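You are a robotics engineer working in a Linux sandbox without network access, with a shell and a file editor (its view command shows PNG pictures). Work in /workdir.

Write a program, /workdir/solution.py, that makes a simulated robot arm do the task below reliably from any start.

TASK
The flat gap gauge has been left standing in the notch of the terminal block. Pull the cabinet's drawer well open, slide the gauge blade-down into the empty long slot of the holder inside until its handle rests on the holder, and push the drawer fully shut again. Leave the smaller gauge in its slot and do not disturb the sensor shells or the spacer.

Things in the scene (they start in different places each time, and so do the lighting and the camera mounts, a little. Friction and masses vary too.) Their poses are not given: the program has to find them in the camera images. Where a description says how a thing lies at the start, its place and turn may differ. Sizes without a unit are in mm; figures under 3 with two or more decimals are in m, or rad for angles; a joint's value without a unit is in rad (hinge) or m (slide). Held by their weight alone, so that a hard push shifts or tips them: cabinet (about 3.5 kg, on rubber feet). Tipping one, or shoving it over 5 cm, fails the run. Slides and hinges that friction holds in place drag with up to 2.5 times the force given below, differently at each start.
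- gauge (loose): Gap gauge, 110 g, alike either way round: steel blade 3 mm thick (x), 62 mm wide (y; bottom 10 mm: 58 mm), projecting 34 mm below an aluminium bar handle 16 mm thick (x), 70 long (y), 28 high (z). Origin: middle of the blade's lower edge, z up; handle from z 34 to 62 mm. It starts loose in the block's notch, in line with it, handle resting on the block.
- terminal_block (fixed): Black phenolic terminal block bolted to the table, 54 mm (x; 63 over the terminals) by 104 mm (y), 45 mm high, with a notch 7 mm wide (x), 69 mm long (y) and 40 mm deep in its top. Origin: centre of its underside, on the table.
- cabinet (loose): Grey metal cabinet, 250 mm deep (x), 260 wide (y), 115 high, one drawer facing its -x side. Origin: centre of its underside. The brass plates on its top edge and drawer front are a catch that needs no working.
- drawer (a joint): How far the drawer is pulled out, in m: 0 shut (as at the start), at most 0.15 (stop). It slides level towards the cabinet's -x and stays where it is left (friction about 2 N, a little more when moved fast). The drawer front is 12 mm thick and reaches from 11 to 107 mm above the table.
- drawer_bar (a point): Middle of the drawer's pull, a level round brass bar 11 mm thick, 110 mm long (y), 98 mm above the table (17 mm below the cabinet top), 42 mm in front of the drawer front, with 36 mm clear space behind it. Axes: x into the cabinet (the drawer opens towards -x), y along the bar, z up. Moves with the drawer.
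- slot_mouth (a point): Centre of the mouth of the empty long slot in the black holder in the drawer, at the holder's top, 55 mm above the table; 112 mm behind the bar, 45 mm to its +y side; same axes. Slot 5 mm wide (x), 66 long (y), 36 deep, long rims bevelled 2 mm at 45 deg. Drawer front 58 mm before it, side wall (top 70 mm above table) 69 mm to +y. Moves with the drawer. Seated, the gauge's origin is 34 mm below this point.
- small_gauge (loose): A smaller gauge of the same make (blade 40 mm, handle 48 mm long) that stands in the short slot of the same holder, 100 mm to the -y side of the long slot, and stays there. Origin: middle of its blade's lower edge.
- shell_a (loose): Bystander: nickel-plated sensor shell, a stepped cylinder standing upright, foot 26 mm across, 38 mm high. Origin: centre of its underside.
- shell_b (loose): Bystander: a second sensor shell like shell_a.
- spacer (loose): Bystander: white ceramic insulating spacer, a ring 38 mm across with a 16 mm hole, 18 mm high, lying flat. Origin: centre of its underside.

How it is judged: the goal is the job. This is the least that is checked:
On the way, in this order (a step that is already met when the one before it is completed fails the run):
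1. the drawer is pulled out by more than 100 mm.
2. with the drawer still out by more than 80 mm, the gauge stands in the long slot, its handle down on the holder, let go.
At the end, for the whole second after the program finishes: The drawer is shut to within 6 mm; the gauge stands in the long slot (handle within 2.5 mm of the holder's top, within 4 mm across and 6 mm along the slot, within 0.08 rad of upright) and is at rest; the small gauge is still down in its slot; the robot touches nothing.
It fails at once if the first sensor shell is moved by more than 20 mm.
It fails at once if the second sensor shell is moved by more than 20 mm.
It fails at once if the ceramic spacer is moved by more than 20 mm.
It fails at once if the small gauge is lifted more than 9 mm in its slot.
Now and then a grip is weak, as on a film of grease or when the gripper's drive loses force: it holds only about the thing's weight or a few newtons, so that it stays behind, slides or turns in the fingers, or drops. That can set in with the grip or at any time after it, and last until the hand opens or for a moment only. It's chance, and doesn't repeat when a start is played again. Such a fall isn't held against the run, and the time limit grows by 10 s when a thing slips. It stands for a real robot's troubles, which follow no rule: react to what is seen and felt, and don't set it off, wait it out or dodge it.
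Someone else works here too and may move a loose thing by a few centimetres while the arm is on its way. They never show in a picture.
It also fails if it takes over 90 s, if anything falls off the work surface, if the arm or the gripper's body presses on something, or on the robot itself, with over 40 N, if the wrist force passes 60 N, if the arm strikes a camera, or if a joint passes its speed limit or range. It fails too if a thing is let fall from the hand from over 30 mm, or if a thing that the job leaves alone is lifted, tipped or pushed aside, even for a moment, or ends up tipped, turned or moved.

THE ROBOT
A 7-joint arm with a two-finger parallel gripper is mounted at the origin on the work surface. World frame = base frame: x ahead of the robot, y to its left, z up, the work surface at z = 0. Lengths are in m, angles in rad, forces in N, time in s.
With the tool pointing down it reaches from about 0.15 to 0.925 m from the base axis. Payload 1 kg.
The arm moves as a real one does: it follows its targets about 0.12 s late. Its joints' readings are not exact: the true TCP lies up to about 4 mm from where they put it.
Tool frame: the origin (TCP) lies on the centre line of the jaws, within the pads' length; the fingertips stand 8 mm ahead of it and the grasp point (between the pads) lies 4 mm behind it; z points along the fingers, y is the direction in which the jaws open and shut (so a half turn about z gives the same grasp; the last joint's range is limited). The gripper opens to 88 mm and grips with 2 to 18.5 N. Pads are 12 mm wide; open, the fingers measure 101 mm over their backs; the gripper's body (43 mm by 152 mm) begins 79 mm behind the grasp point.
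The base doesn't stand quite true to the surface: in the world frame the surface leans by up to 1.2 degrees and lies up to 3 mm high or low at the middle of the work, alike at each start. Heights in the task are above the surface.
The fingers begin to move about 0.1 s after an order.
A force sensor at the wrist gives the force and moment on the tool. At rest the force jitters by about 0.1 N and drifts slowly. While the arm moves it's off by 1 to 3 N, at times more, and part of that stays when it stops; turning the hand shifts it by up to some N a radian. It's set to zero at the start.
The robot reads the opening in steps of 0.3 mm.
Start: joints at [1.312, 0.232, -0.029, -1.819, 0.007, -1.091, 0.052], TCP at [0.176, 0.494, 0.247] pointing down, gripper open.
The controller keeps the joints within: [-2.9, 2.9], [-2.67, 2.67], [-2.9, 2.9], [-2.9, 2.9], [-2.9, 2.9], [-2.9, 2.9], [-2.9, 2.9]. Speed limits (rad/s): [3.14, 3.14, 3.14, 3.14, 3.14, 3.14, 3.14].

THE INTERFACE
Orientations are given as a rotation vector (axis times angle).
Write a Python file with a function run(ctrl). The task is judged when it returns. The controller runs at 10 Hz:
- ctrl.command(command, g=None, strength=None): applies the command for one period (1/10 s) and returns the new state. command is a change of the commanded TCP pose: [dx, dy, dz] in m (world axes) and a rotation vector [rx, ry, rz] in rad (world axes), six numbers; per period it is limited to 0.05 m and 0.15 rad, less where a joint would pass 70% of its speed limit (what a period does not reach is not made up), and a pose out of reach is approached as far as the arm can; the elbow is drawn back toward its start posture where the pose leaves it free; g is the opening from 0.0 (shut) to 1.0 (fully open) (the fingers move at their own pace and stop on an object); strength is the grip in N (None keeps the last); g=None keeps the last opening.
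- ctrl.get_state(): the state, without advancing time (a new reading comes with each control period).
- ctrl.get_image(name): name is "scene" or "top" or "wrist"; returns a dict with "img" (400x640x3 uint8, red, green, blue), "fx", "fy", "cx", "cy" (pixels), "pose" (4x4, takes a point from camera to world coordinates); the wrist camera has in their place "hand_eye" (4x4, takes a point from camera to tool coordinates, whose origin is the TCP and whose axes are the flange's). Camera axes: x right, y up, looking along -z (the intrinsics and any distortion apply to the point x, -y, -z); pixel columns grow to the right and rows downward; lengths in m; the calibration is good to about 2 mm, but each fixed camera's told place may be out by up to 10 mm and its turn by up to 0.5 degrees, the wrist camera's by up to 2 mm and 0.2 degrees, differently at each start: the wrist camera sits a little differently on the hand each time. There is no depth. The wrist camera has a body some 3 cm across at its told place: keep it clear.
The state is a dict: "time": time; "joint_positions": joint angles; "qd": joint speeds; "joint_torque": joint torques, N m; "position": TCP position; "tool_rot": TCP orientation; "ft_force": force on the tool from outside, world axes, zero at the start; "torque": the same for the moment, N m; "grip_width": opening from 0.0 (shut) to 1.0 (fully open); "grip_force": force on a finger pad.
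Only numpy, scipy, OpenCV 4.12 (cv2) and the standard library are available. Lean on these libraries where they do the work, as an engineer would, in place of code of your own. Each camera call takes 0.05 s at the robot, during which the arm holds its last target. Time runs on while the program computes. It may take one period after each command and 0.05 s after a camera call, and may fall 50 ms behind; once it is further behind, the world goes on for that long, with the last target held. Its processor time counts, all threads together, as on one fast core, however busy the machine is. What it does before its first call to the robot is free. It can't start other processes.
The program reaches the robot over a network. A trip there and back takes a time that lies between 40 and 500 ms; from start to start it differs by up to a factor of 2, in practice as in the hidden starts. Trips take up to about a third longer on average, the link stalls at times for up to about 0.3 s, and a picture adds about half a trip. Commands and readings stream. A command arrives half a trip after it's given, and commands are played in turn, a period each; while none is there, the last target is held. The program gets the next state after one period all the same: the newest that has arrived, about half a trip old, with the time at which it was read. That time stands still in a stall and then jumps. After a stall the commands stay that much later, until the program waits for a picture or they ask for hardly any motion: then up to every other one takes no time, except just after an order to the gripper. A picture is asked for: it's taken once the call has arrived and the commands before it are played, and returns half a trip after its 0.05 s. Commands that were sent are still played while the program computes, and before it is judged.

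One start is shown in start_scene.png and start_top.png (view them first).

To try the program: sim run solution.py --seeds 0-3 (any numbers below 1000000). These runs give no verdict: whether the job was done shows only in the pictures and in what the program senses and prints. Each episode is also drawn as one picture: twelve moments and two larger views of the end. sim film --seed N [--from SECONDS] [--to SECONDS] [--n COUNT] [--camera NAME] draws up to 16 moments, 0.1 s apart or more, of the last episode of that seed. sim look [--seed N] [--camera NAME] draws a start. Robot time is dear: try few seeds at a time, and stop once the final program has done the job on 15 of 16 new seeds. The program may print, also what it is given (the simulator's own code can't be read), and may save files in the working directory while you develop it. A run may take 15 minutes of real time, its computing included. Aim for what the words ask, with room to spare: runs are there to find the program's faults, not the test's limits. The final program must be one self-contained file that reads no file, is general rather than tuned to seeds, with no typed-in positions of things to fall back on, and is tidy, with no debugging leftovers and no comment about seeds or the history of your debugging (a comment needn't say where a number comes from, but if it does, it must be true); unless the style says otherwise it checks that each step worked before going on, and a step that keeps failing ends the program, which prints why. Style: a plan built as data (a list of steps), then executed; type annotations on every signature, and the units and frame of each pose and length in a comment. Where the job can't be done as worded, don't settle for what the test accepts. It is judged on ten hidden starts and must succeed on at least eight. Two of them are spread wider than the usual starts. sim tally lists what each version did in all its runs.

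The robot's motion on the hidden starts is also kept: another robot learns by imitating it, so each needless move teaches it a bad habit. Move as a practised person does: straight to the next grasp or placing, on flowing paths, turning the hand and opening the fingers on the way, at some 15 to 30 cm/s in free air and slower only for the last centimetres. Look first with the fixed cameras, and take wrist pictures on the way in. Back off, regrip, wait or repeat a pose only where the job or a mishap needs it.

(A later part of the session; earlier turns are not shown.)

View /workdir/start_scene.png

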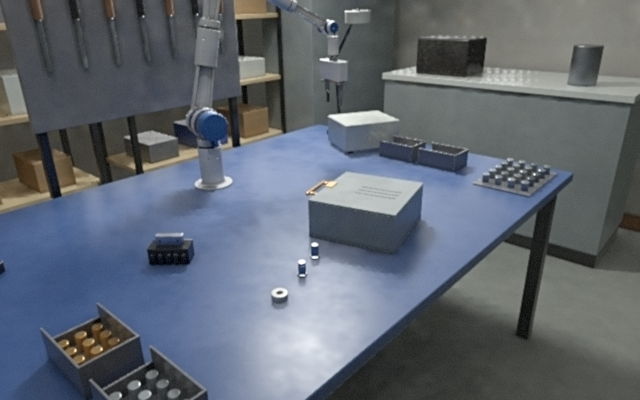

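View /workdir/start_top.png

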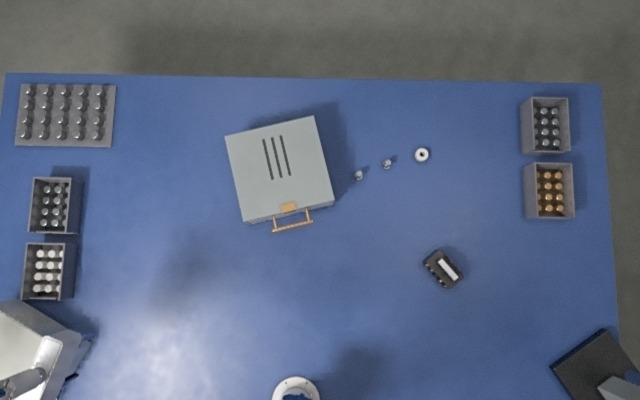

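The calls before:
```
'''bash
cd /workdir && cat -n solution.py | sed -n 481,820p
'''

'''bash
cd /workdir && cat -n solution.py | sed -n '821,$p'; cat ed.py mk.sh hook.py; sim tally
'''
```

```text
   481	        pieces += [begin + u * (before - begin), (1 - u) ** 2 * before + 2 * u * (1 - u) * corner + u ** 2 * after]
   482	        limits += [np.full(len(u), waypoint.speed),
   483	                   np.linspace(waypoint.speed, waypoint.speed if last else route[index].speed, len(u))]
   484	        begin = after
   485	    points, limit = np.vstack([*pieces, nodes[-1]]), np.concatenate(limits)
   486	    moves = np.diff(points, axis=0)
   487	    lengths = np.maximum(np.linalg.norm(moves[:, :3], axis=1), np.linalg.norm(moves[:, 3:], axis=1))
   488	    real = lengths > 1e-7
   489	    if not real.any():
   490	        return []
   491	    points, lengths, limit = points[np.r_[real, True]], lengths[real], limit[real]
   492	    bend = np.linalg.norm(np.diff(moves[real, :3] / lengths[:, None], axis=0), axis=1) / lengths[1:]
   493	    squared = np.r_[0, np.minimum(limit[1:] ** 2, 1.5 * ACCELERATION / (bend + 1e-9)), 0]
   494	    gain = 2 * ACCELERATION * np.r_[0, np.cumsum(lengths)]
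   495	    speeds = np.sqrt(np.maximum(0, np.minimum(np.minimum.accumulate(squared - gain) + gain,
   496	                                              np.minimum.accumulate((squared + gain)[::-1])[::-1] - gain)))
   497	    times = np.r_[0, np.cumsum(2 * lengths / np.maximum(speeds[1:] + speeds[:-1], 1e-4))]
   498	    ticks = np.linspace(0, times[-1], int(np.ceil(times[-1] / PERIOD)) + 1)[1:]
   499	    return [from_coordinates(values / scale) for values in make_interp_spline(times, points, k=1)(ticks)]
   500	
   501	
   502	class Arm:
   503	    """The robot: keeps track of the commanded tool pose and reads the sensors."""
   504	
   505	    def __init__(self, ctrl: Any) -> None:
   506	        self.ctrl = ctrl
   507	        self.state: dict[str, Any] = ctrl.get_state()
   508	        self.target = self.pose             # commanded tool pose
   509	        self.opening = FULL_OPENING         # m, commanded
   510	        self.hand_eye = np.eye(4)           # wrist camera to tool, known from its first picture on
   511	        self.tare = np.zeros(3)             # N, world: force reading that counts as no contact
   512	
   513	    @property
   514	    def pose(self) -> Array:
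   515	        """Tool to world, as last read."""
   516	        return frame(self.state["position"], self.state["tool_rot"])
   517	
   518	    @property
   519	    def width(self) -> float:
   520	        """Gap between the pads (m), as last read."""
   521	        return self.state["grip_width"] * FULL_OPENING
   522	
   523	    @property
   524	    def force(self) -> Array:
   525	        """Contact force on the tool (N, world)."""
   526	        return self.state["ft_force"] - self.tare
   527	
   528	    @property
   529	    def lag(self) -> float:
   530	        """How far (m) the tool was last read to be from its target."""
   531	        return float(np.linalg.norm(self.target[:3, 3] - self.state["position"]))
   532	
   533	    def step(self, pose: Array | None = None) -> None:
   534	        """Spend one period going to a tool pose, or holding the target."""
   535	        pose = self.target if pose is None else pose
   536	        turn = Rotation.from_matrix(pose[:3, :3] @ self.target[:3, :3].T).as_rotvec()
   537	        command = np.r_[pose[:3, 3] - self.target[:3, 3], turn]
   538	        self.state = self.ctrl.command(command, self.opening / FULL_OPENING, GRIP_FORCE)
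   539	        self.target = pose
   540	
   541	    def wait(self, done: Callable[[], bool], periods: int) -> bool:
   542	        """Hold the target until `done`, for at most so many periods; tell whether it came about."""
   543	        for _ in range(periods):
   544	            if done():
   545	                return True
   546	            self.step()
   547	        return done()
   548	
   549	    def move(self, route: Sequence[Waypoint], stop: Callable[[], bool] = lambda: False,
   550	             lead: float = np.inf, give: Array = np.zeros((3, 3))) -> bool:
   551	        """Follow a route; return False if `stop` cut it short.
   552	
   553	        The target waits for the arm when it is over `lead` (m) ahead, which bounds the force of a
   554	        contact that is reported late. `give` (m per N and period, world) lets the path yield to force.
   555	        """
   556	        offset = np.zeros(3)    # m, world
   557	        for pose in trajectory(self.target, route):
   558	            self.wait(lambda: self.lag < lead or stop(), 6)
   559	            if stop():
   560	                return False
   561	            offset += give @ self.force
   562	            self.step(frame(offset) @ pose)
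   563	        return True
   564	
   565	    def settle(self) -> bool:
   566	        """Wait for the arm to be at its target; if it stays away, take the target to be where it is.
   567	
   568	        That happens when the controller has dropped part of a move that was too fast for a joint.
   569	        """
   570	        def there() -> bool:
   571	            error = difference(self.pose, self.target)
   572	            return bool(np.linalg.norm(error[:3]) < 0.004 and np.linalg.norm(error[3:]) < 0.015)
   573	
   574	        if self.wait(there, 8):
   575	            return True
   576	        self.target = self.pose
   577	        return False
   578	
   579	    def reach(self, route: Sequence[Waypoint]) -> bool:
   580	        """Follow a route, make up what the joints were too slow for, and tell whether it is there."""
   581	        for _ in range(3):
   582	            self.move(route)
   583	            if self.settle():
   584	                return True
   585	            route = [Waypoint(route[-1].pose, NEAR)]
   586	        return False
   587	
   588	    def relax(self) -> None:
   589	        """Draw the target back to where the arm has been held up."""
   590	        self.step(frame(np.clip(self.state["position"] - self.target[:3, 3], -0.025, 0.025)) @ self.target)
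   591	
   592	    def grip(self) -> float:
   593	        """Shut the fingers and return the gap (m) at which they come to rest."""
   594	        self.opening = 0.0
   595	        self.wait(lambda: self.width < 0.002 or self.state["grip_force"] > 1, 14)
   596	        return self.width
   597	
   598	    def release(self, opening: float) -> None:
   599	        """Open the fingers to a gap (m); they are off what they held before the next move takes effect."""
   600	        self.opening = opening
   601	        self.step()
   602	        self.step()
   603	
   604	    def look(self, camera: str = "wrist") -> View:
   605	        """Take a picture. In the wrist camera's, the hand is marked as hidden."""
   606	        if camera == "wrist":
   607	            self.step()
   608	        before, asked = self.pose, self.state["time"]
   609	        shot = self.ctrl.get_image(camera)
   610	        self.state = self.ctrl.get_state()
   611	        # The picture is older than the reading that comes with it, and the arm was still coming to rest.
   612	        share = (PICTURE_AGE / max(self.state["time"] - asked, PICTURE_AGE)) ** 2
   613	        tool = self.pose @ frame(*np.split(share * difference(self.pose, before), 2))
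   614	        self.hand_eye = shot.get("hand_eye", self.hand_eye)
   615	        pose = tool @ self.hand_eye if camera == "wrist" else shot["pose"]
   616	        view = View(shot["img"], np.array([shot["fx"], shot["fy"]]), np.array([shot["cx"], shot["cy"]]),
   617	                    pose, np.zeros(shot["img"].shape[:2], np.uint8), tool)
   618	        if camera == "wrist":
   619	            pad = self.width / 2 / MM
   620	            for side in (-1, 1):    # mm, tool frame: fingertip, upper finger, carriage
   621	                for part in (box((-7, 7), (side * (pad + 0.5), side * (pad + 8)), (-40, 9)),
   622	                             box((-9, 9), (side * (pad + 2), side * (pad + 13)), (-80, -30)),
   623	                             box((-14, 14), (side * pad, side * (pad + 35)), (-80, -68))):
   624	                    view.hide(transform(tool, part))
   625	            self.settle()
   626	        return view
   627	
   628	
   629	# ----------------------------------------------------------------------------------- the job
   630	
   631	JAWS_ACROSS = frame(turn=(0, 0, np.pi / 2)) @ DOWN      # tool down, jaws along a thing's x, camera on its +y
   632	BAR_GRASP = frame((0, 0, 0.094)) @ JAWS_ACROSS          # tool in the drawer frame
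   633	GAUGE_GRASP = frame((0, 0, 0.048)) @ JAWS_ACROSS        # tool in the gauge frame
   634	HALF_TURN = frame(turn=(0, 0, np.pi))
   635	SEATED = frame((0.112, 0.045, 0.021))                   # the gauge at rest in the drawer frame
   636	GAUGE_BODY = (box((-9.5, 9.5), (-36, 36), (33, 63)), box((-2.5, 2.5), (-31.5, 31.5), (-1, 34)))
   637	
   638	BLADE = 0.034           # m, blade below the handle
   639	BAR_THICKNESS, HANDLE_THICKNESS = 0.011, 0.016          # m
   640	APPROACH_OPENING, PUSH_OPENING = 0.036, 0.028           # m between the pads
   641	PULL_OUT, OPEN_ENOUGH, SHUT_ENOUGH = 0.138, 0.115, 0.002    # m of drawer travel
   642	CLEAR_HEIGHT = 0.135    # m above the table: over the cabinet and everything else on it
   643	WRIST_RANGE = 2.7       # rad of `wrist_turn` that the last joint is sure to manage
   644	SEEN, SURE = 0.5, 0.7   # share of a model's edges found: enough to go on, enough to look no further
   645	BUMP = 6.0              # N, more than the sensor errs by in motion
   646	
   647	
   648	class Place(Enum):
   649	    """Where the gauge is."""
   650	    NOTCH = auto()      # standing in the block, not yet seen from close by
   651	    UPRIGHT = auto()    # standing at a measured pose, to be picked up
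   652	    HAND = auto()
   653	    SLOT = auto()
   654	    LOST = auto()
   655	    UPSIDE_DOWN = auto()    # on the table at a measured pose, blade up
   656	    TOPPLED = auto()        # on the table at a measured pose, blade level
   657	
   658	
   659	@dataclass
   660	class Job:
   661	    """The arm and what is known so far."""
   662	    arm: Arm
   663	    place: Place = Place.NOTCH
   664	    drawer: Array = field(default_factory=frame)    # drawer to world
   665	    case: Array = field(default_factory=frame)      # case to world
   666	    block: Array = field(default_factory=frame)     # block to world
   667	    gauge: Array = field(default_factory=frame)     # gauge to world, as last known out of the hand
   668	    held: Array = field(default_factory=frame)      # gauge to tool, while it is in the hand
   669	    lie: Lie = FLAT                                 # how the gauge rests after a fall
   670	    misses: int = 0                                 # times the blade has missed the slot
   671	
   672	    @property
   673	    def travel(self) -> float:
   674	        """How far (m) the drawer is out."""
   675	        return float(difference(self.drawer, self.case)[0])
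   676	
   677	    def bumped(self) -> bool:
   678	        return bool(np.linalg.norm(self.arm.force) > BUMP)
   679	
   680	    def hand_empty(self) -> bool:
   681	        return self.arm.width < HANDLE_THICKNESS - 0.004
   682	
   683	
   684	def require(condition: bool, why: str, resume: str | None = None) -> None:
   685	    if not condition:
   686	        raise StepFailed(why, resume)
   687	
   688	
   689	def lose_gauge(job: Job, where: Array, why: str) -> NoReturn:
   690	    """Fail the step with the gauge out of the hand, somewhere around the pose `where`."""
   691	    job.place, job.gauge = Place.LOST, where
   692	    raise StepFailed(why, resume="find the lost gauge")
   693	
   694	
   695	def check_held(job: Job) -> None:
   696	    if job.hand_empty():
   697	        lose_gauge(job, job.arm.target @ job.held, "the gauge slipped out of the fingers")
   698	
   699	
   700	def find_drawer(job: Job, view: View, slot_empty: bool = True) -> None:
   701	    """Update the drawer's pose, and the case's with it, should the cabinet have been moved."""
   702	    travel = job.travel
   703	    inside = np.vstack([TRAY, SLOT]) if slot_empty else TRAY
   704	    model = SHUT_CABINET if travel < SHUT_ENOUGH else np.vstack([PULL, inside[inside[:, 0] < 0.034 + travel]])
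   705	    drawer, support = locate(view, model, job.drawer, 0.05, 0.1)
   706	    if support < SURE:
   707	        drawer, support = max((drawer, support), locate(view, model, job.drawer, 0.1, 0.4), key=lambda f: f[1])
   708	    require(support > SEEN, "the drawer is not to be seen")
   709	    job.drawer, job.case = drawer, drawer @ frame((travel, 0, 0))
   710	
   711	
   712	def find_along_slide(view: View, model: Array, guess: Array, reach: float) -> tuple[Array, float]:
   713	    """Find a part of the cabinet that is known but for a shift of up to `reach` (m) along its x."""
   714	    start = search(view, model, [guess], (reach, 0, 0), MM)
   715	    return fit(view, model, start, (0.01, 0.001, 0.0005, 0.001, 0.001, 0.002))
   716	
   717	
   718	def measure_travel(job: Job, view: View) -> None:
   719	    """Measure the case's place along the slide from the drawer's known pose, if enough of it shows."""
   720	    case, support = find_along_slide(view, CASE, job.case, 0.04)
   721	    if support > SEEN:
   722	        job.case = case
   723	
   724	
   725	def over_the_top(start: Array, end: Array, height: float, speed: float = FREE) -> list[Waypoint]:
   726	    """A route between two tool poses that rises to `height` (m, world z) first if it starts lower."""
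   727	    rise = height - start[2, 3]
   728	    if rise < 0.003 or np.linalg.norm((end - start)[:2, 3]) < 0.008:
   729	        return [Waypoint(end, speed)]
   730	    return [Waypoint(raised(start, rise + 0.008), speed, blend=0.03), Waypoint(end, speed)]
   731	
   732	
   733	def descend(job: Job, grasp: Array, clearance: float, speed: float = 0.1) -> None:
   734	    """Bring the open fingers down to a tool pose, the last `clearance` (m) straight; back off if they bump."""
   735	    arm = job.arm
   736	    arm.tare = arm.state["ft_force"]
   737	    route = [Waypoint(raised(grasp, clearance), NEAR, blend=0.02), Waypoint(grasp, speed)]
   738	    if not arm.move(route, job.bumped):
   739	        arm.relax()
   740	        arm.move([Waypoint(raised(arm.target, clearance), NEAR)])
   741	        raise StepFailed("the fingers ran into something on the way down")
   742	
   743	
   744	def close_on(job: Job, thickness: float, what: str) -> None:
   745	    """Grip something of this thickness (m); open again if the fingers find anything else."""
   746	    arm = job.arm
   747	    opening = arm.opening
   748	    arm.grip()
   749	    if not arm.wait(lambda: abs(arm.width - thickness) < 0.003, 3):
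   750	        arm.release(opening)
   751	        raise StepFailed(f"the fingers did not close on {what}")
   752	
   753	
   754	def survey(job: Job) -> None:
   755	    """Find the cabinet and the block with the top camera."""
   756	    (drawer, drawer_support), (block, block_support) = survey_table(job.arm.look("top"))
   757	    require(drawer_support > SEEN, "the top camera does not show the cabinet")
   758	    require(block_support > SEEN, "the top camera does not show the block with the gauge")
   759	    job.drawer = job.case = drawer
   760	    job.block, job.gauge = block, block @ IN_NOTCH
   761	
   762	
   763	def grasp_bar(job: Job) -> None:
   764	    arm = job.arm
   765	    arm.opening = APPROACH_OPENING
   766	    lookout = job.drawer @ frame((-0.005, 0.015, 0.062)) @ BAR_GRASP
   767	    arm.move(over_the_top(arm.target, lookout, CLEAR_HEIGHT))
   768	    find_drawer(job, arm.look())
   769	    descend(job, job.drawer @ BAR_GRASP, 0.04)
   770	    close_on(job, BAR_THICKNESS, "the bar")
   771	
   772	
   773	def pull_open(job: Job) -> None:
   774	    arm = job.arm
   775	    slide, start = job.drawer[:3, 0], arm.target
   776	
   777	    def stuck() -> bool:
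   778	        return bool(arm.force @ slide > 20)
   779	
   780	    if not arm.move([Waypoint(frame((job.travel - PULL_OUT) * slide) @ start, 0.17)], stuck,
   781	                    give=0.00004 * (np.eye(3) - np.outer(slide, slide))):
   782	        arm.relax()
   783	    arm.wait(lambda: arm.lag < 0.02, 6)
   784	    slack = (arm.width - BAR_THICKNESS) / 2     # m by which the bar has pried the fingers apart
   785	    arm.release(APPROACH_OPENING)
   786	    job.drawer = frame((slide @ (arm.pose - start)[:3, 3] + slack) * slide) @ job.drawer
   787	    require(slack > -0.002, "the bar slipped out of the fingers", resume="grasp the bar")
   788	    require(job.travel > OPEN_ENOUGH, "the drawer is not well open", resume="grasp the bar")
   789	
   790	
   791	def facing(thing: Array, near: Array) -> Array:
   792	    """Of a symmetric thing's pose and its half turn, the one whose grasp is least turned from a tool pose."""
   793	    def effort(pose: Array) -> float:
   794	        grasp = pose @ JAWS_ACROSS
   795	        if abs(wrist_turn(grasp)) > WRIST_RANGE:
   796	            return np.inf
   797	        return abs(to_coordinates(grasp)[3] - to_coordinates(near)[3])
   798	
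   799	    return min((thing, thing @ HALF_TURN), key=effort)
   800	
   801	
   802	def approach_gauge(job: Job) -> None:
   803	    """Go to the block and measure how the gauge stands in the notch."""
   804	    arm = job.arm
   805	    arm.opening = APPROACH_OPENING
   806	    block = facing(job.block, job.drawer @ BAR_GRASP)
   807	    arm.move(over_the_top(arm.target, raised(block @ IN_NOTCH @ GAUGE_GRASP, 0.075), CLEAR_HEIGHT))
   808	    view = arm.look()
   809	    block, support = locate(view, LOADED_BLOCK, block, 0.035, 0.1)
   810	    if support > SEEN:
   811	        job.block = block
   812	        start = search(view, HANDLE, [block @ IN_NOTCH], (0.003, 0.005, 0), MM)
   813	        job.gauge, support = fit(view, HANDLE, start, (0.003, 0.004, 0.0005, 0.001, 0.001, 0.02))
   814	    if support <= SEEN:
   815	        lose_gauge(job, job.block @ IN_NOTCH, "the gauge is not down in the notch")
   816	    job.place = Place.UPRIGHT
   817	
   818	
   819	def grasp_gauge(job: Job) -> None:
   820	    try:
```

```text
   821	        descend(job, job.gauge @ GAUGE_GRASP, 0.045)
   822	        close_on(job, HANDLE_THICKNESS, "the gauge's handle")
   823	    except StepFailed as failure:
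   824	        lose_gauge(job, job.gauge, str(failure))
   825	    job.place, job.held = Place.HAND, np.linalg.inv(GAUGE_GRASP)
   826	
   827	
   828	def holding(job: Job, gauge: Array) -> Array:
   829	    """The tool pose that puts the held gauge at this pose."""
   830	    return gauge @ np.linalg.inv(job.held)
   831	
   832	
   833	def slot_lookout(job: Job) -> Array:
   834	    """The tool pose from which the held gauge and the slot are seen together, just short of the slot."""
   835	    return holding(job, job.drawer @ SEATED @ frame((0, -0.018, BLADE + 0.048)))
   836	
   837	
   838	def carry_gauge(job: Job) -> None:
   839	    arm = job.arm
   840	    start, lookout = arm.target, slot_lookout(job)
   841	    height = CLEAR_HEIGHT + GAUGE_GRASP[2, 3]
   842	    route = [Waypoint(raised(start, BLADE + 0.006), 0.16)]
   843	    if np.linalg.norm((lookout - start)[:2, 3]) > 0.05:
   844	        route += [Waypoint(raised(start, height - start[2, 3]), blend=0.07),
   845	                  Waypoint(raised(lookout, height - lookout[2, 3]), blend=0.035)]
   846	    arm.move([*route, Waypoint(lookout, NEAR)], job.hand_empty)
   847	    check_held(job)
   848	
   849	
   850	def insert_gauge(job: Job) -> None:
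   851	    """Line the blade up with the slot, both measured in one picture, and lower it until the handle lands."""
   852	    arm = job.arm
   853	    view = arm.look()
   854	    check_held(job)
   855	    gauge = find_upright_gauge(view, view.tool @ np.linalg.inv(GAUGE_GRASP), (-0.026, 0.006), 0.003)
   856	    job.held = np.linalg.inv(view.tool) @ gauge
   857	    if abs(difference(np.linalg.inv(GAUGE_GRASP), job.held)[3]) > 0.45:
   858	        raise StepFailed("the gauge has turned too far in the fingers to be put in", final=True)
   859	    for part in GAUGE_BODY:
   860	        view.hide(transform(gauge, part))
   861	    find_drawer(job, view)
   862	    measure_travel(job, view)
   863	    require(job.travel > OPEN_ENOUGH - 0.01, "the drawer is no longer well open")
   864	    along = (0, 0, -0.004, 0.004)[job.misses % 4]       # m: a miss is aimed anew, then to either side
   865	    seat, up = holding(job, job.drawer @ SEATED @ frame((0, along, 0))), job.drawer[:3, 2]
   866	
   867	    def at(height: float) -> Array:
   868	        return frame(height * up) @ seat
   869	
   870	    def above_seat() -> float:
   871	        return float(up @ (arm.pose - seat)[:3, 3])
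   872	
   873	    def stop() -> bool:
   874	        return bool(arm.force @ up > (2.5 if above_seat() < 0.005 else 4.5)) or job.hand_empty()
   875	
   876	    arm.tare = arm.state["ft_force"]
   877	    route = [Waypoint(at(BLADE + 0.028), 0.1, blend=0.02), Waypoint(at(BLADE + 0.006), 0.1),
   878	             Waypoint(at(BLADE - 0.005), FINE), Waypoint(at(0.002), 0.06), Waypoint(at(-0.004), 0.012)]
   879	    arm.move(route, stop, lead=0.032)
   880	    check_held(job)
   881	    if above_seat() > BLADE - 0.009:    # any lower, and it is the handle that has landed
   882	        job.misses += 1
   883	        arm.move([Waypoint(at(BLADE + 0.02), NEAR, blend=0.02), Waypoint(slot_lookout(job), NEAR)])
   884	        raise StepFailed("the blade missed the slot")
   885	    arm.release(PUSH_OPENING)
   886	    job.place = Place.SLOT
   887	
   888	
   889	def is_seated(job: Job, gauge: Array) -> bool:
   890	    error = np.abs(difference(job.drawer @ SEATED, gauge))
   891	    return bool((error[:3] < (0.003, 0.003, 0.004)).all() and (error[3:] < 0.06).all())
   892	
   893	
   894	def approach_bar(job: Job) -> None:
   895	    """Go back over the bar, and check from there that the gauge is down in its slot."""
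   896	    arm = job.arm
   897	    require(job.place is Place.SLOT, "the gauge has not been put in its slot", resume="find the lost gauge")
   898	    arm.opening = PUSH_OPENING
   899	    arm.move(over_the_top(arm.target, raised(job.drawer @ BAR_GRASP, 0.05), CLEAR_HEIGHT))
   900	    view = arm.look()
   901	    find_drawer(job, view, slot_empty=False)
   902	    seated = job.drawer @ SEATED
   903	    start = search(view, HANDLE, [seated], (0.003, 0.005, 0), MM)
   904	    job.gauge, support = fit(view, HANDLE, start, (0.0007, 0.003, 0.004, 0.005, 0.002, 0.02), seated)
   905	    if support <= SURE or not is_seated(job, job.gauge):
   906	        lose_gauge(job, seated, "the gauge is not down in its slot")
   907	
   908	
   909	def push_shut(job: Job) -> None:
   910	    """Straddle the bar and push it with the outer finger's pad until the drawer meets its stop."""
   911	    arm = job.arm
   912	    slide, play = job.case[:3, 0], (PUSH_OPENING - BAR_THICKNESS) / 2
   913	    straddle = job.drawer @ frame((play / 3, 0, 0)) @ BAR_GRASP
   914	    descend(job, straddle, 0.035)
   915	    shut = job.drawer @ frame((job.travel + play, 0, 0)) @ BAR_GRASP
   916	
   917	    def stopped() -> bool:
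   918	        near_stop = slide @ (shut - arm.pose)[:3, 3] < 0.005
   919	        return bool(-arm.force @ slide > (9 if near_stop else 18))
   920	
   921	    if arm.move([Waypoint(frame(-0.004 * slide) @ shut, 0.17), Waypoint(frame(0.006 * slide) @ shut, 0.025)], stopped):
   922	        arm.wait(stopped, 3)
   923	    clear = frame((slide @ (arm.pose - shut)[:3, 3] - 0.006) * slide) @ shut
   924	    arm.move([Waypoint(clear, NEAR, blend=0.004), Waypoint(raised(clear, 0.06))])
   925	    view = arm.look()
   926	    job.case, case_support = locate(view, CASE, job.case, 0.012, 0.05)
   927	    job.drawer, support = find_along_slide(view, PULL, job.case, 0.15)
   928	    require(min(support, case_support) > SEEN, "the cabinet is not to be seen")
   929	    require(job.travel < SHUT_ENOUGH, "the drawer is not shut")
   930	
   931	
   932	# ------------------------------------------------------------------------------ after a slip
   933	
   934	def find_standing_gauge(job: Job, rest: Array) -> bool:
   935	    """Look whether the gauge stands at or askew above a resting pose in the notch or the slot."""
   936	    arm = job.arm
   937	    arm.move(over_the_top(arm.target, rest @ frame((0, 0.02, 0.09)) @ GAUGE_GRASP, CLEAR_HEIGHT))
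   938	    view = arm.look()
   939	    gauge = find_upright_gauge(view, rest, (-0.004, 0.028), 0.007)
   940	    _, support = fit(view, HANDLE, gauge, (0.002, 0.001, 0.001, 0.005, 0.002, 0.03))
   941	    if support <= SEEN:
   942	        return False
   943	    job.gauge, job.place = gauge, Place.SLOT if is_seated(job, gauge) else Place.UPRIGHT
   944	    return True
   945	
   946	
   947	def obstacles(job: Job) -> list[tuple[Array, Array]]:
   948	    """Block, case, tray, drawer front, pull and small gauge: a pose and a box (own frame) for each."""
   949	    return [(job.block, box((-32, 32), (-52, 52), (0, 45))), (job.case, box((42, 292), (-130, 130), (0, 118))),
   950	            (job.drawer, box((54, 200), (-119, 119), (0, 72))), (job.drawer, box((42, 54), (-125, 125), (0, 107))),
   951	            (job.drawer, box((-6, 42), (-61, 61), (0, 104))), (job.drawer, box((104, 120), (-80, -30), (0, 84)))]
   952	
   953	
   954	def find_gauge(job: Job) -> None:
   955	    """Look for the gauge in the notch or the slot if it was lost there, and else on the table."""
   956	    arm = job.arm
   957	    arm.opening = APPROACH_OPENING
   958	    for rest in (job.block @ IN_NOTCH, job.drawer @ SEATED):
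   959	        if np.linalg.norm((rest - job.gauge)[:2, 3]) < 0.06 and find_standing_gauge(job, rest):
   960	            return
   961	    arm.opening = FULL_OPENING
   962	    x, y = job.gauge[:2, 3]
   963	    landmarks = np.array([job.block[:3, 3], job.drawer[:3, 3]])
   964	    table = np.average(landmarks[:, 2], weights=1 / (np.linalg.norm(landmarks[:, :2] - (x, y), axis=1) + 0.01))
   965	    camera = frame((x, y, 0.38), (0, 0, np.arctan2(job.drawer[1, 0], job.drawer[0, 0])))    # looking straight down
   966	    arm.reach(over_the_top(arm.target, camera @ np.linalg.inv(arm.hand_eye), CLEAR_HEIGHT))
   967	    view = arm.look()
   968	    for pose, corners in obstacles(job):
   969	        view.hide(transform(pose, corners * 1.03))
   970	    score, job.lie, spot = find_fallen_gauge(view, frame((x, y, table)))
   971	    require(score > 0.5, "the gauge is neither in the notch or the slot nor clear to see on the table")
   972	    job.gauge, job.place = spot @ job.lie.gauge, Place.UPSIDE_DOWN if job.lie is BLADE_UP else Place.TOPPLED
   973	
   974	
   975	def has_room(job: Job, tool: Array, width: float) -> bool:
   976	    """Whether the hand in this pose, open around `width` (m), keeps clear of the block and the cabinet."""
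   977	    backs = width / 2 / MM + 22
   978	    extents = [((-7, 7), (-backs, backs), (-80, 0)), ((-22, 22), (-76, 76), (-140, -83)),  # mm, tool frame: fingers,
   979	               ((69, 99), (-8, 23), (-155, -125)), ((-40, 40), (-40, 40), (-260, -140))]   # body, camera, wrist
   980	    points = transform(tool, np.vstack([box(*(np.linspace(*span, 7) for span in part)) for part in extents]))
   981	    for pose, corners in obstacles(job):
   982	        local = transform(np.linalg.inv(pose), points)
   983	        if ((local > corners.min(axis=0) - 0.004) & (local < corners.max(axis=0) + 0.004)).all(axis=1).any():
   984	            return False
   985	    return True
   986	
   987	
   988	def quarter_turns(job: Job, lie: Lie, gauge: Array, goals: Sequence[Array]) -> list[tuple[Array, Array]]:
   989	    """Ways to take a fallen gauge to one of some poses a quarter turn on, the easiest first.
   990	
   991	    The hand leans one way to pick it up and the other way to put it down; each way is these two tool poses.
   992	    """
   993	    spot, sides, ways = gauge @ np.linalg.inv(lie.gauge), (np.eye(4), HALF_TURN), []
   994	    for lean, side, spin, goal in product((45, 35), sides if lie is BLADE_UP else sides[:1], sides, goals):
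   995	        hand = frame((-0.004, 0, lie.grip_height), (0, -np.radians(lean), 0)) @ DOWN @ frame((0, 0, 0.004)) @ spin
   996	        way = spot @ side @ hand, goal @ np.linalg.inv(lie.gauge) @ hand
   997	        twist = max(abs(wrist_turn(tool)) for tool in way)
   998	        if twist < WRIST_RANGE - 0.3 and all(has_room(job, tool, lie.width) for tool in way):
   999	            ways.append((round(twist, 1), way))
  1000	    return [way for _, way in sorted(ways, key=lambda entry: entry[0])]
  1001	
  1002	
  1003	def notch_poses(job: Job) -> list[Array]:
  1004	    """The gauge at rest in the notch, either way round."""
  1005	    return [job.block @ IN_NOTCH, job.block @ HALF_TURN @ IN_NOTCH]
  1006	
  1007	
  1008	def pick_up_fallen(job: Job, goals: Sequence[Array]) -> Array:
  1009	    """Pick up the fallen gauge, turn it and hold it over one of the goals; return the tool pose there."""
  1010	    arm, lie = job.arm, job.lie
  1011	    ways = quarter_turns(job, lie, job.gauge, goals)
  1012	    if not ways:
  1013	        raise StepFailed("the hand has no room to pick up the gauge where it fell", final=True)
  1014	    grasp, put = ways[0]
  1015	    arm.opening = min(lie.width + 0.026, FULL_OPENING)
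  1016	    height = CLEAR_HEIGHT + 0.045
  1017	    require(arm.reach(over_the_top(arm.target, raised(grasp, CLEAR_HEIGHT - grasp[2, 3]), height)),
  1018	            "the arm cannot lean the hand over the gauge")
  1019	    try:
  1020	        descend(job, grasp, 0.06, 0.06)
  1021	        close_on(job, lie.width, "the fallen gauge")
  1022	    except StepFailed as failure:
  1023	        lose_gauge(job, job.gauge, str(failure))
  1024	    arrived = arm.reach([Waypoint(raised(grasp, height - grasp[2, 3]), blend=0.04),
  1025	                         Waypoint(raised(put, height - put[2, 3]), 0.16, blend=0.04), Waypoint(raised(put, 0.05), NEAR)])
  1026	    if arm.width < lie.width - 0.004:
  1027	        lose_gauge(job, arm.target, "the gauge slipped out of the fingers")
  1028	    if not arrived:
  1029	        raise StepFailed("the arm cannot turn the gauge", final=True)
  1030	    return put
  1031	
  1032	
  1033	def lower(job: Job, goal: Array) -> float:
  1034	    """Go slowly down to a tool pose or until something is felt; return the height (m) left to go."""
  1035	    arm = job.arm
  1036	    arm.tare = arm.state["ft_force"]
  1037	
  1038	    def felt() -> bool:
  1039	        return bool(arm.force[2] > 3)
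  1040	
  1041	    if not arm.move([Waypoint(goal, FINE)], felt, lead=0.014):
  1042	        arm.relax()
  1043	    arm.wait(lambda: arm.lag < 0.003, 4)
  1044	    return float(arm.pose[2, 3] - goal[2, 3])
  1045	
  1046	
  1047	def let_go_of_fallen(job: Job) -> None:
  1048	    """Open the fingers, rise, and straighten the hand slowly: the wrist may pass its stretched posture."""
  1049	    arm = job.arm
  1050	    arm.release(min(job.lie.width + 0.02, FULL_OPENING))
  1051	    clear = raised(arm.target, CLEAR_HEIGHT + 0.02 - arm.target[2, 3])
  1052	    upright = from_coordinates(np.r_[to_coordinates(clear)[:4], 0, 0, 0])
  1053	    arm.reach([Waypoint(clear, NEAR, blend=0.02), Waypoint(upright, NEAR)])
  1054	
  1055	
  1056	def turn_onto_end(job: Job) -> None:
  1057	    """Pick up the gauge that stands blade up, and set it down in the same place on its end."""
  1058	    spot = job.gauge @ np.linalg.inv(BLADE_UP.gauge)
  1059	    ends = [pose @ ON_END.gauge for pose in turned(spot, np.pi, np.pi / 6)]
  1060	    goals = [end @ HALF_TURN for end in ends if quarter_turns(job, ON_END, end, notch_poses(job))]
  1061	    lower(job, pick_up_fallen(job, goals))
  1062	    let_go_of_fallen(job)
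  1063	    job.place = Place.LOST
  1064	
  1065	
  1066	def stand_in_notch(job: Job) -> None:
  1067	    """Pick up the toppled gauge and stand it in the notch, feeling for the notch if need be."""
  1068	    arm = job.arm
  1069	    put = pick_up_fallen(job, notch_poses(job))
  1070	    lean = unit(put[:3, 2] * (1, 1, 0))     # the one direction in which the fingers do not centre the gauge
  1071	    for offset in (0, 0.004, -0.004, 0.008, -0.008, 0.012, -0.012):     # m
  1072	        aim = frame(offset * lean) @ put
  1073	        arm.move([Waypoint(raised(arm.target, aim[2, 3] + BLADE + 0.01 - arm.target[2, 3]), NEAR, blend=0.003),
  1074	                  Waypoint(raised(aim, BLADE + 0.01), 0.06)])
  1075	        if lower(job, raised(aim, 0.004)) < 0.016:
  1076	            let_go_of_fallen(job)
  1077	            job.place = Place.NOTCH
  1078	            return
  1079	    raise StepFailed("the blade does not go into the notch", final=True)
  1080	
  1081	
  1082	# ---------------------------------------------------------------------------------- the plan
  1083	
  1084	@dataclass(frozen=True)
  1085	class Step:
  1086	    name: str
  1087	    action: Callable[[Job], None]
  1088	    only_if: Place | None = None    # the step is passed over unless the gauge is here
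  1089	    tries: int = 3
  1090	
  1091	
  1092	def make_plan() -> list[Step]:
  1093	    return [
  1094	        Step("survey the table", survey),
  1095	        Step("grasp the bar", grasp_bar),
  1096	        Step("pull the drawer open", pull_open),
  1097	        Step("find the lost gauge", find_gauge, only_if=Place.LOST, tries=2),
  1098	        Step("turn it onto its end", turn_onto_end, only_if=Place.UPSIDE_DOWN, tries=2),
  1099	        Step("find it again", find_gauge, only_if=Place.LOST, tries=2),
  1100	        Step("stand it in the notch", stand_in_notch, only_if=Place.TOPPLED, tries=2),
  1101	        Step("go to the gauge", approach_gauge, only_if=Place.NOTCH),
  1102	        Step("grasp the gauge", grasp_gauge, only_if=Place.UPRIGHT),
  1103	        Step("carry the gauge to the slot", carry_gauge, only_if=Place.HAND, tries=4),
  1104	        Step("slide the gauge in", insert_gauge, only_if=Place.HAND, tries=5),
  1105	        Step("go to the bar", approach_bar),
  1106	        Step("push the drawer shut", push_shut),
  1107	    ]
  1108	
  1109	
  1110	def execute(plan: Sequence[Step], job: Job) -> bool:
  1111	    """Carry out the steps in turn, going back where a failed one says; give up on one that keeps failing."""
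  1112	    names = [step.name for step in plan]
  1113	    failures = dict.fromkeys(names, 0)
  1114	    index = 0
  1115	    while index < len(plan):
  1116	        step = plan[index]
  1117	        try:
  1118	            if step.only_if in (None, job.place):
  1119	                step.action(job)
  1120	            index += 1
  1121	        except StepFailed as failure:
  1122	            failures[step.name] += 1
  1123	            print(f"{job.arm.state['time']:.1f} s, {step.name}: {failure}")
  1124	            if failure.final or failures[step.name] >= step.tries:
  1125	                print(f"Giving up on '{step.name}' after {failures[step.name]} failure(s): {failure}")
  1126	                return False
  1127	            index = names.index(failure.resume or step.name)
  1128	    return True
  1129	
  1130	
  1131	def run(ctrl: Any) -> None:
  1132	    if execute(make_plan(), Job(Arm(ctrl))):
  1133	        print("Done: the gauge is in its slot and the drawer is shut.")
def sub(f,a,b):
    s=open(f).read(); assert s.count(a)==1,(f,a,s.count(a)); open(f,'w').write(s.replace(a,b))
def between(f,a,b,new):
    s=open(f).read(); i=s.index(a); j=s.index(b,i); open(f,'w').write(s[:i]+new+s[j:])
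cat p1.py p2.py p3.py > solution.py; cat solution.py hook.py > rec.py


# ---- development recorder
import pickle as _pk, time as _tm
_run=run; _fit=fit; _L={'log':[],'pics':[],'fits':[],'marks':[]}
def fit(view,model,pose,spread,prior=None):
    r=_fit(view,model,pose,spread,prior); _L['fits'].append((len(_L['pics'])-1,model,r[0],r[1],view.pose,view.hidden.copy())); return r
class _C:
    def __init__(s,c): s.c=c
    def get_state(s): return s.c.get_state()
    def command(s,cmd,g=None,strength=None):
        cmd,g=_tamper(s,cmd,g)
        r=s.c.command(cmd,g,strength); _L['log'].append((np.array(cmd),g,r)); return r
    def get_image(s,n):
        d=s.c.get_image(n); e=dict(d); e['s']=s.c.get_state(); e['name']=n; _L['pics'].append(e); return d
def _tamper(s,cmd,g): return cmd,g
def run(ctrl):
    np.set_printoptions(precision=1,suppress=True,linewidth=200)
    job=Job(Arm(_C(ctrl)))
    def wrap(st):
        def f(j):
            n=len(_L['fits']); k=len(_L['log']); _L['marks'].append((st.name,k))
            try: return st.action(j)
            finally:
                F=np.array([l[2]['ft_force'] for l in _L['log'][k:]]+[np.zeros(3)])
                print(f"  {j.arm.state['time']:5.1f} {st.name:28} sup",[round(x[3],2) for x in _L['fits'][n:]],'F',F.min(0),F.max(0),'travel %.1f w %.1f'%(j.travel*1e3,j.arm.width*1e3),
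                  (difference(np.linalg.inv(GAUGE_GRASP),j.held)*1e3 if 'slide' in st.name else difference(j.drawer@SEATED,j.gauge)*1e3 if st.name=='go to the bar' else ''))
        return __import__('dataclasses').replace(st,action=f)
    try: print('OK' if execute([wrap(s) for s in make_plan()],job) else 'FAILED')
    finally:
        nm='d/run_%d.pkl'%(int(_L['pics'][0]['img'][::7,::7].sum())%100000); _pk.dump(_L,open(nm,'wb')); print(nm)
versions 1-8: 27 runs
version 9, stay.py: 1 runs, on seeds 9; peak wrist force 14 N, highest fall 0 mm, largest shift of a thing to be left alone 0 mm
version 10, drop.py: 1 runs, on seeds 10; peak wrist force 7 N, highest fall 73 mm, largest shift of a thing to be left alone 0 mm
version 11, drop.py: 1 runs, on seeds 8; peak wrist force 8 N, highest fall 96 mm, largest shift of a thing to be left alone 0 mm
version 12, drop.py: 1 runs, on seeds 8; peak wrist force 13 N, highest fall 88 mm, largest shift of a thing to be left alone 0 mm
version 13, drop.py: 1 runs, on seeds 10; peak wrist force 62 N, highest fall 73 mm, largest shift of a thing to be left alone 0 mm
version 14, drop.py: 1 runs, on seeds 10; peak wrist force 7 N, highest fall 73 mm, largest shift of a thing to be left alone 0 mm
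version 15, drop.py: 2 runs, on seeds 11-12; peak wrist force 24 N, highest fall 119 mm, largest shift of a thing to be left alone 0 mm
version 16, drop.py: 1 runs, on seeds 10; peak wrist force 9 N, highest fall 68 mm, largest shift of a thing to be left alone 0 mm
version 17, shift.py: 2 runs, on seeds 23-24; peak wrist force 20 N, highest fall 0 mm, largest shift of a thing to be left alone 0 mm
version 18, over.py: 1 runs, on seeds 25; peak wrist force 23 N, highest fall 19 mm, largest shift of a thing to be left alone 0 mm
version 19, s2.py: 1 runs, on seeds 23; peak wrist force 14 N, highest fall 0 mm, largest shift of a thing to be left alone 0 mm
version 20, over.py: 1 runs, on seeds 26; peak wrist force 34 N, highest fall 33 mm, largest shift of a thing to be left alone 0 mm
The program as it stands hasn't run.
```

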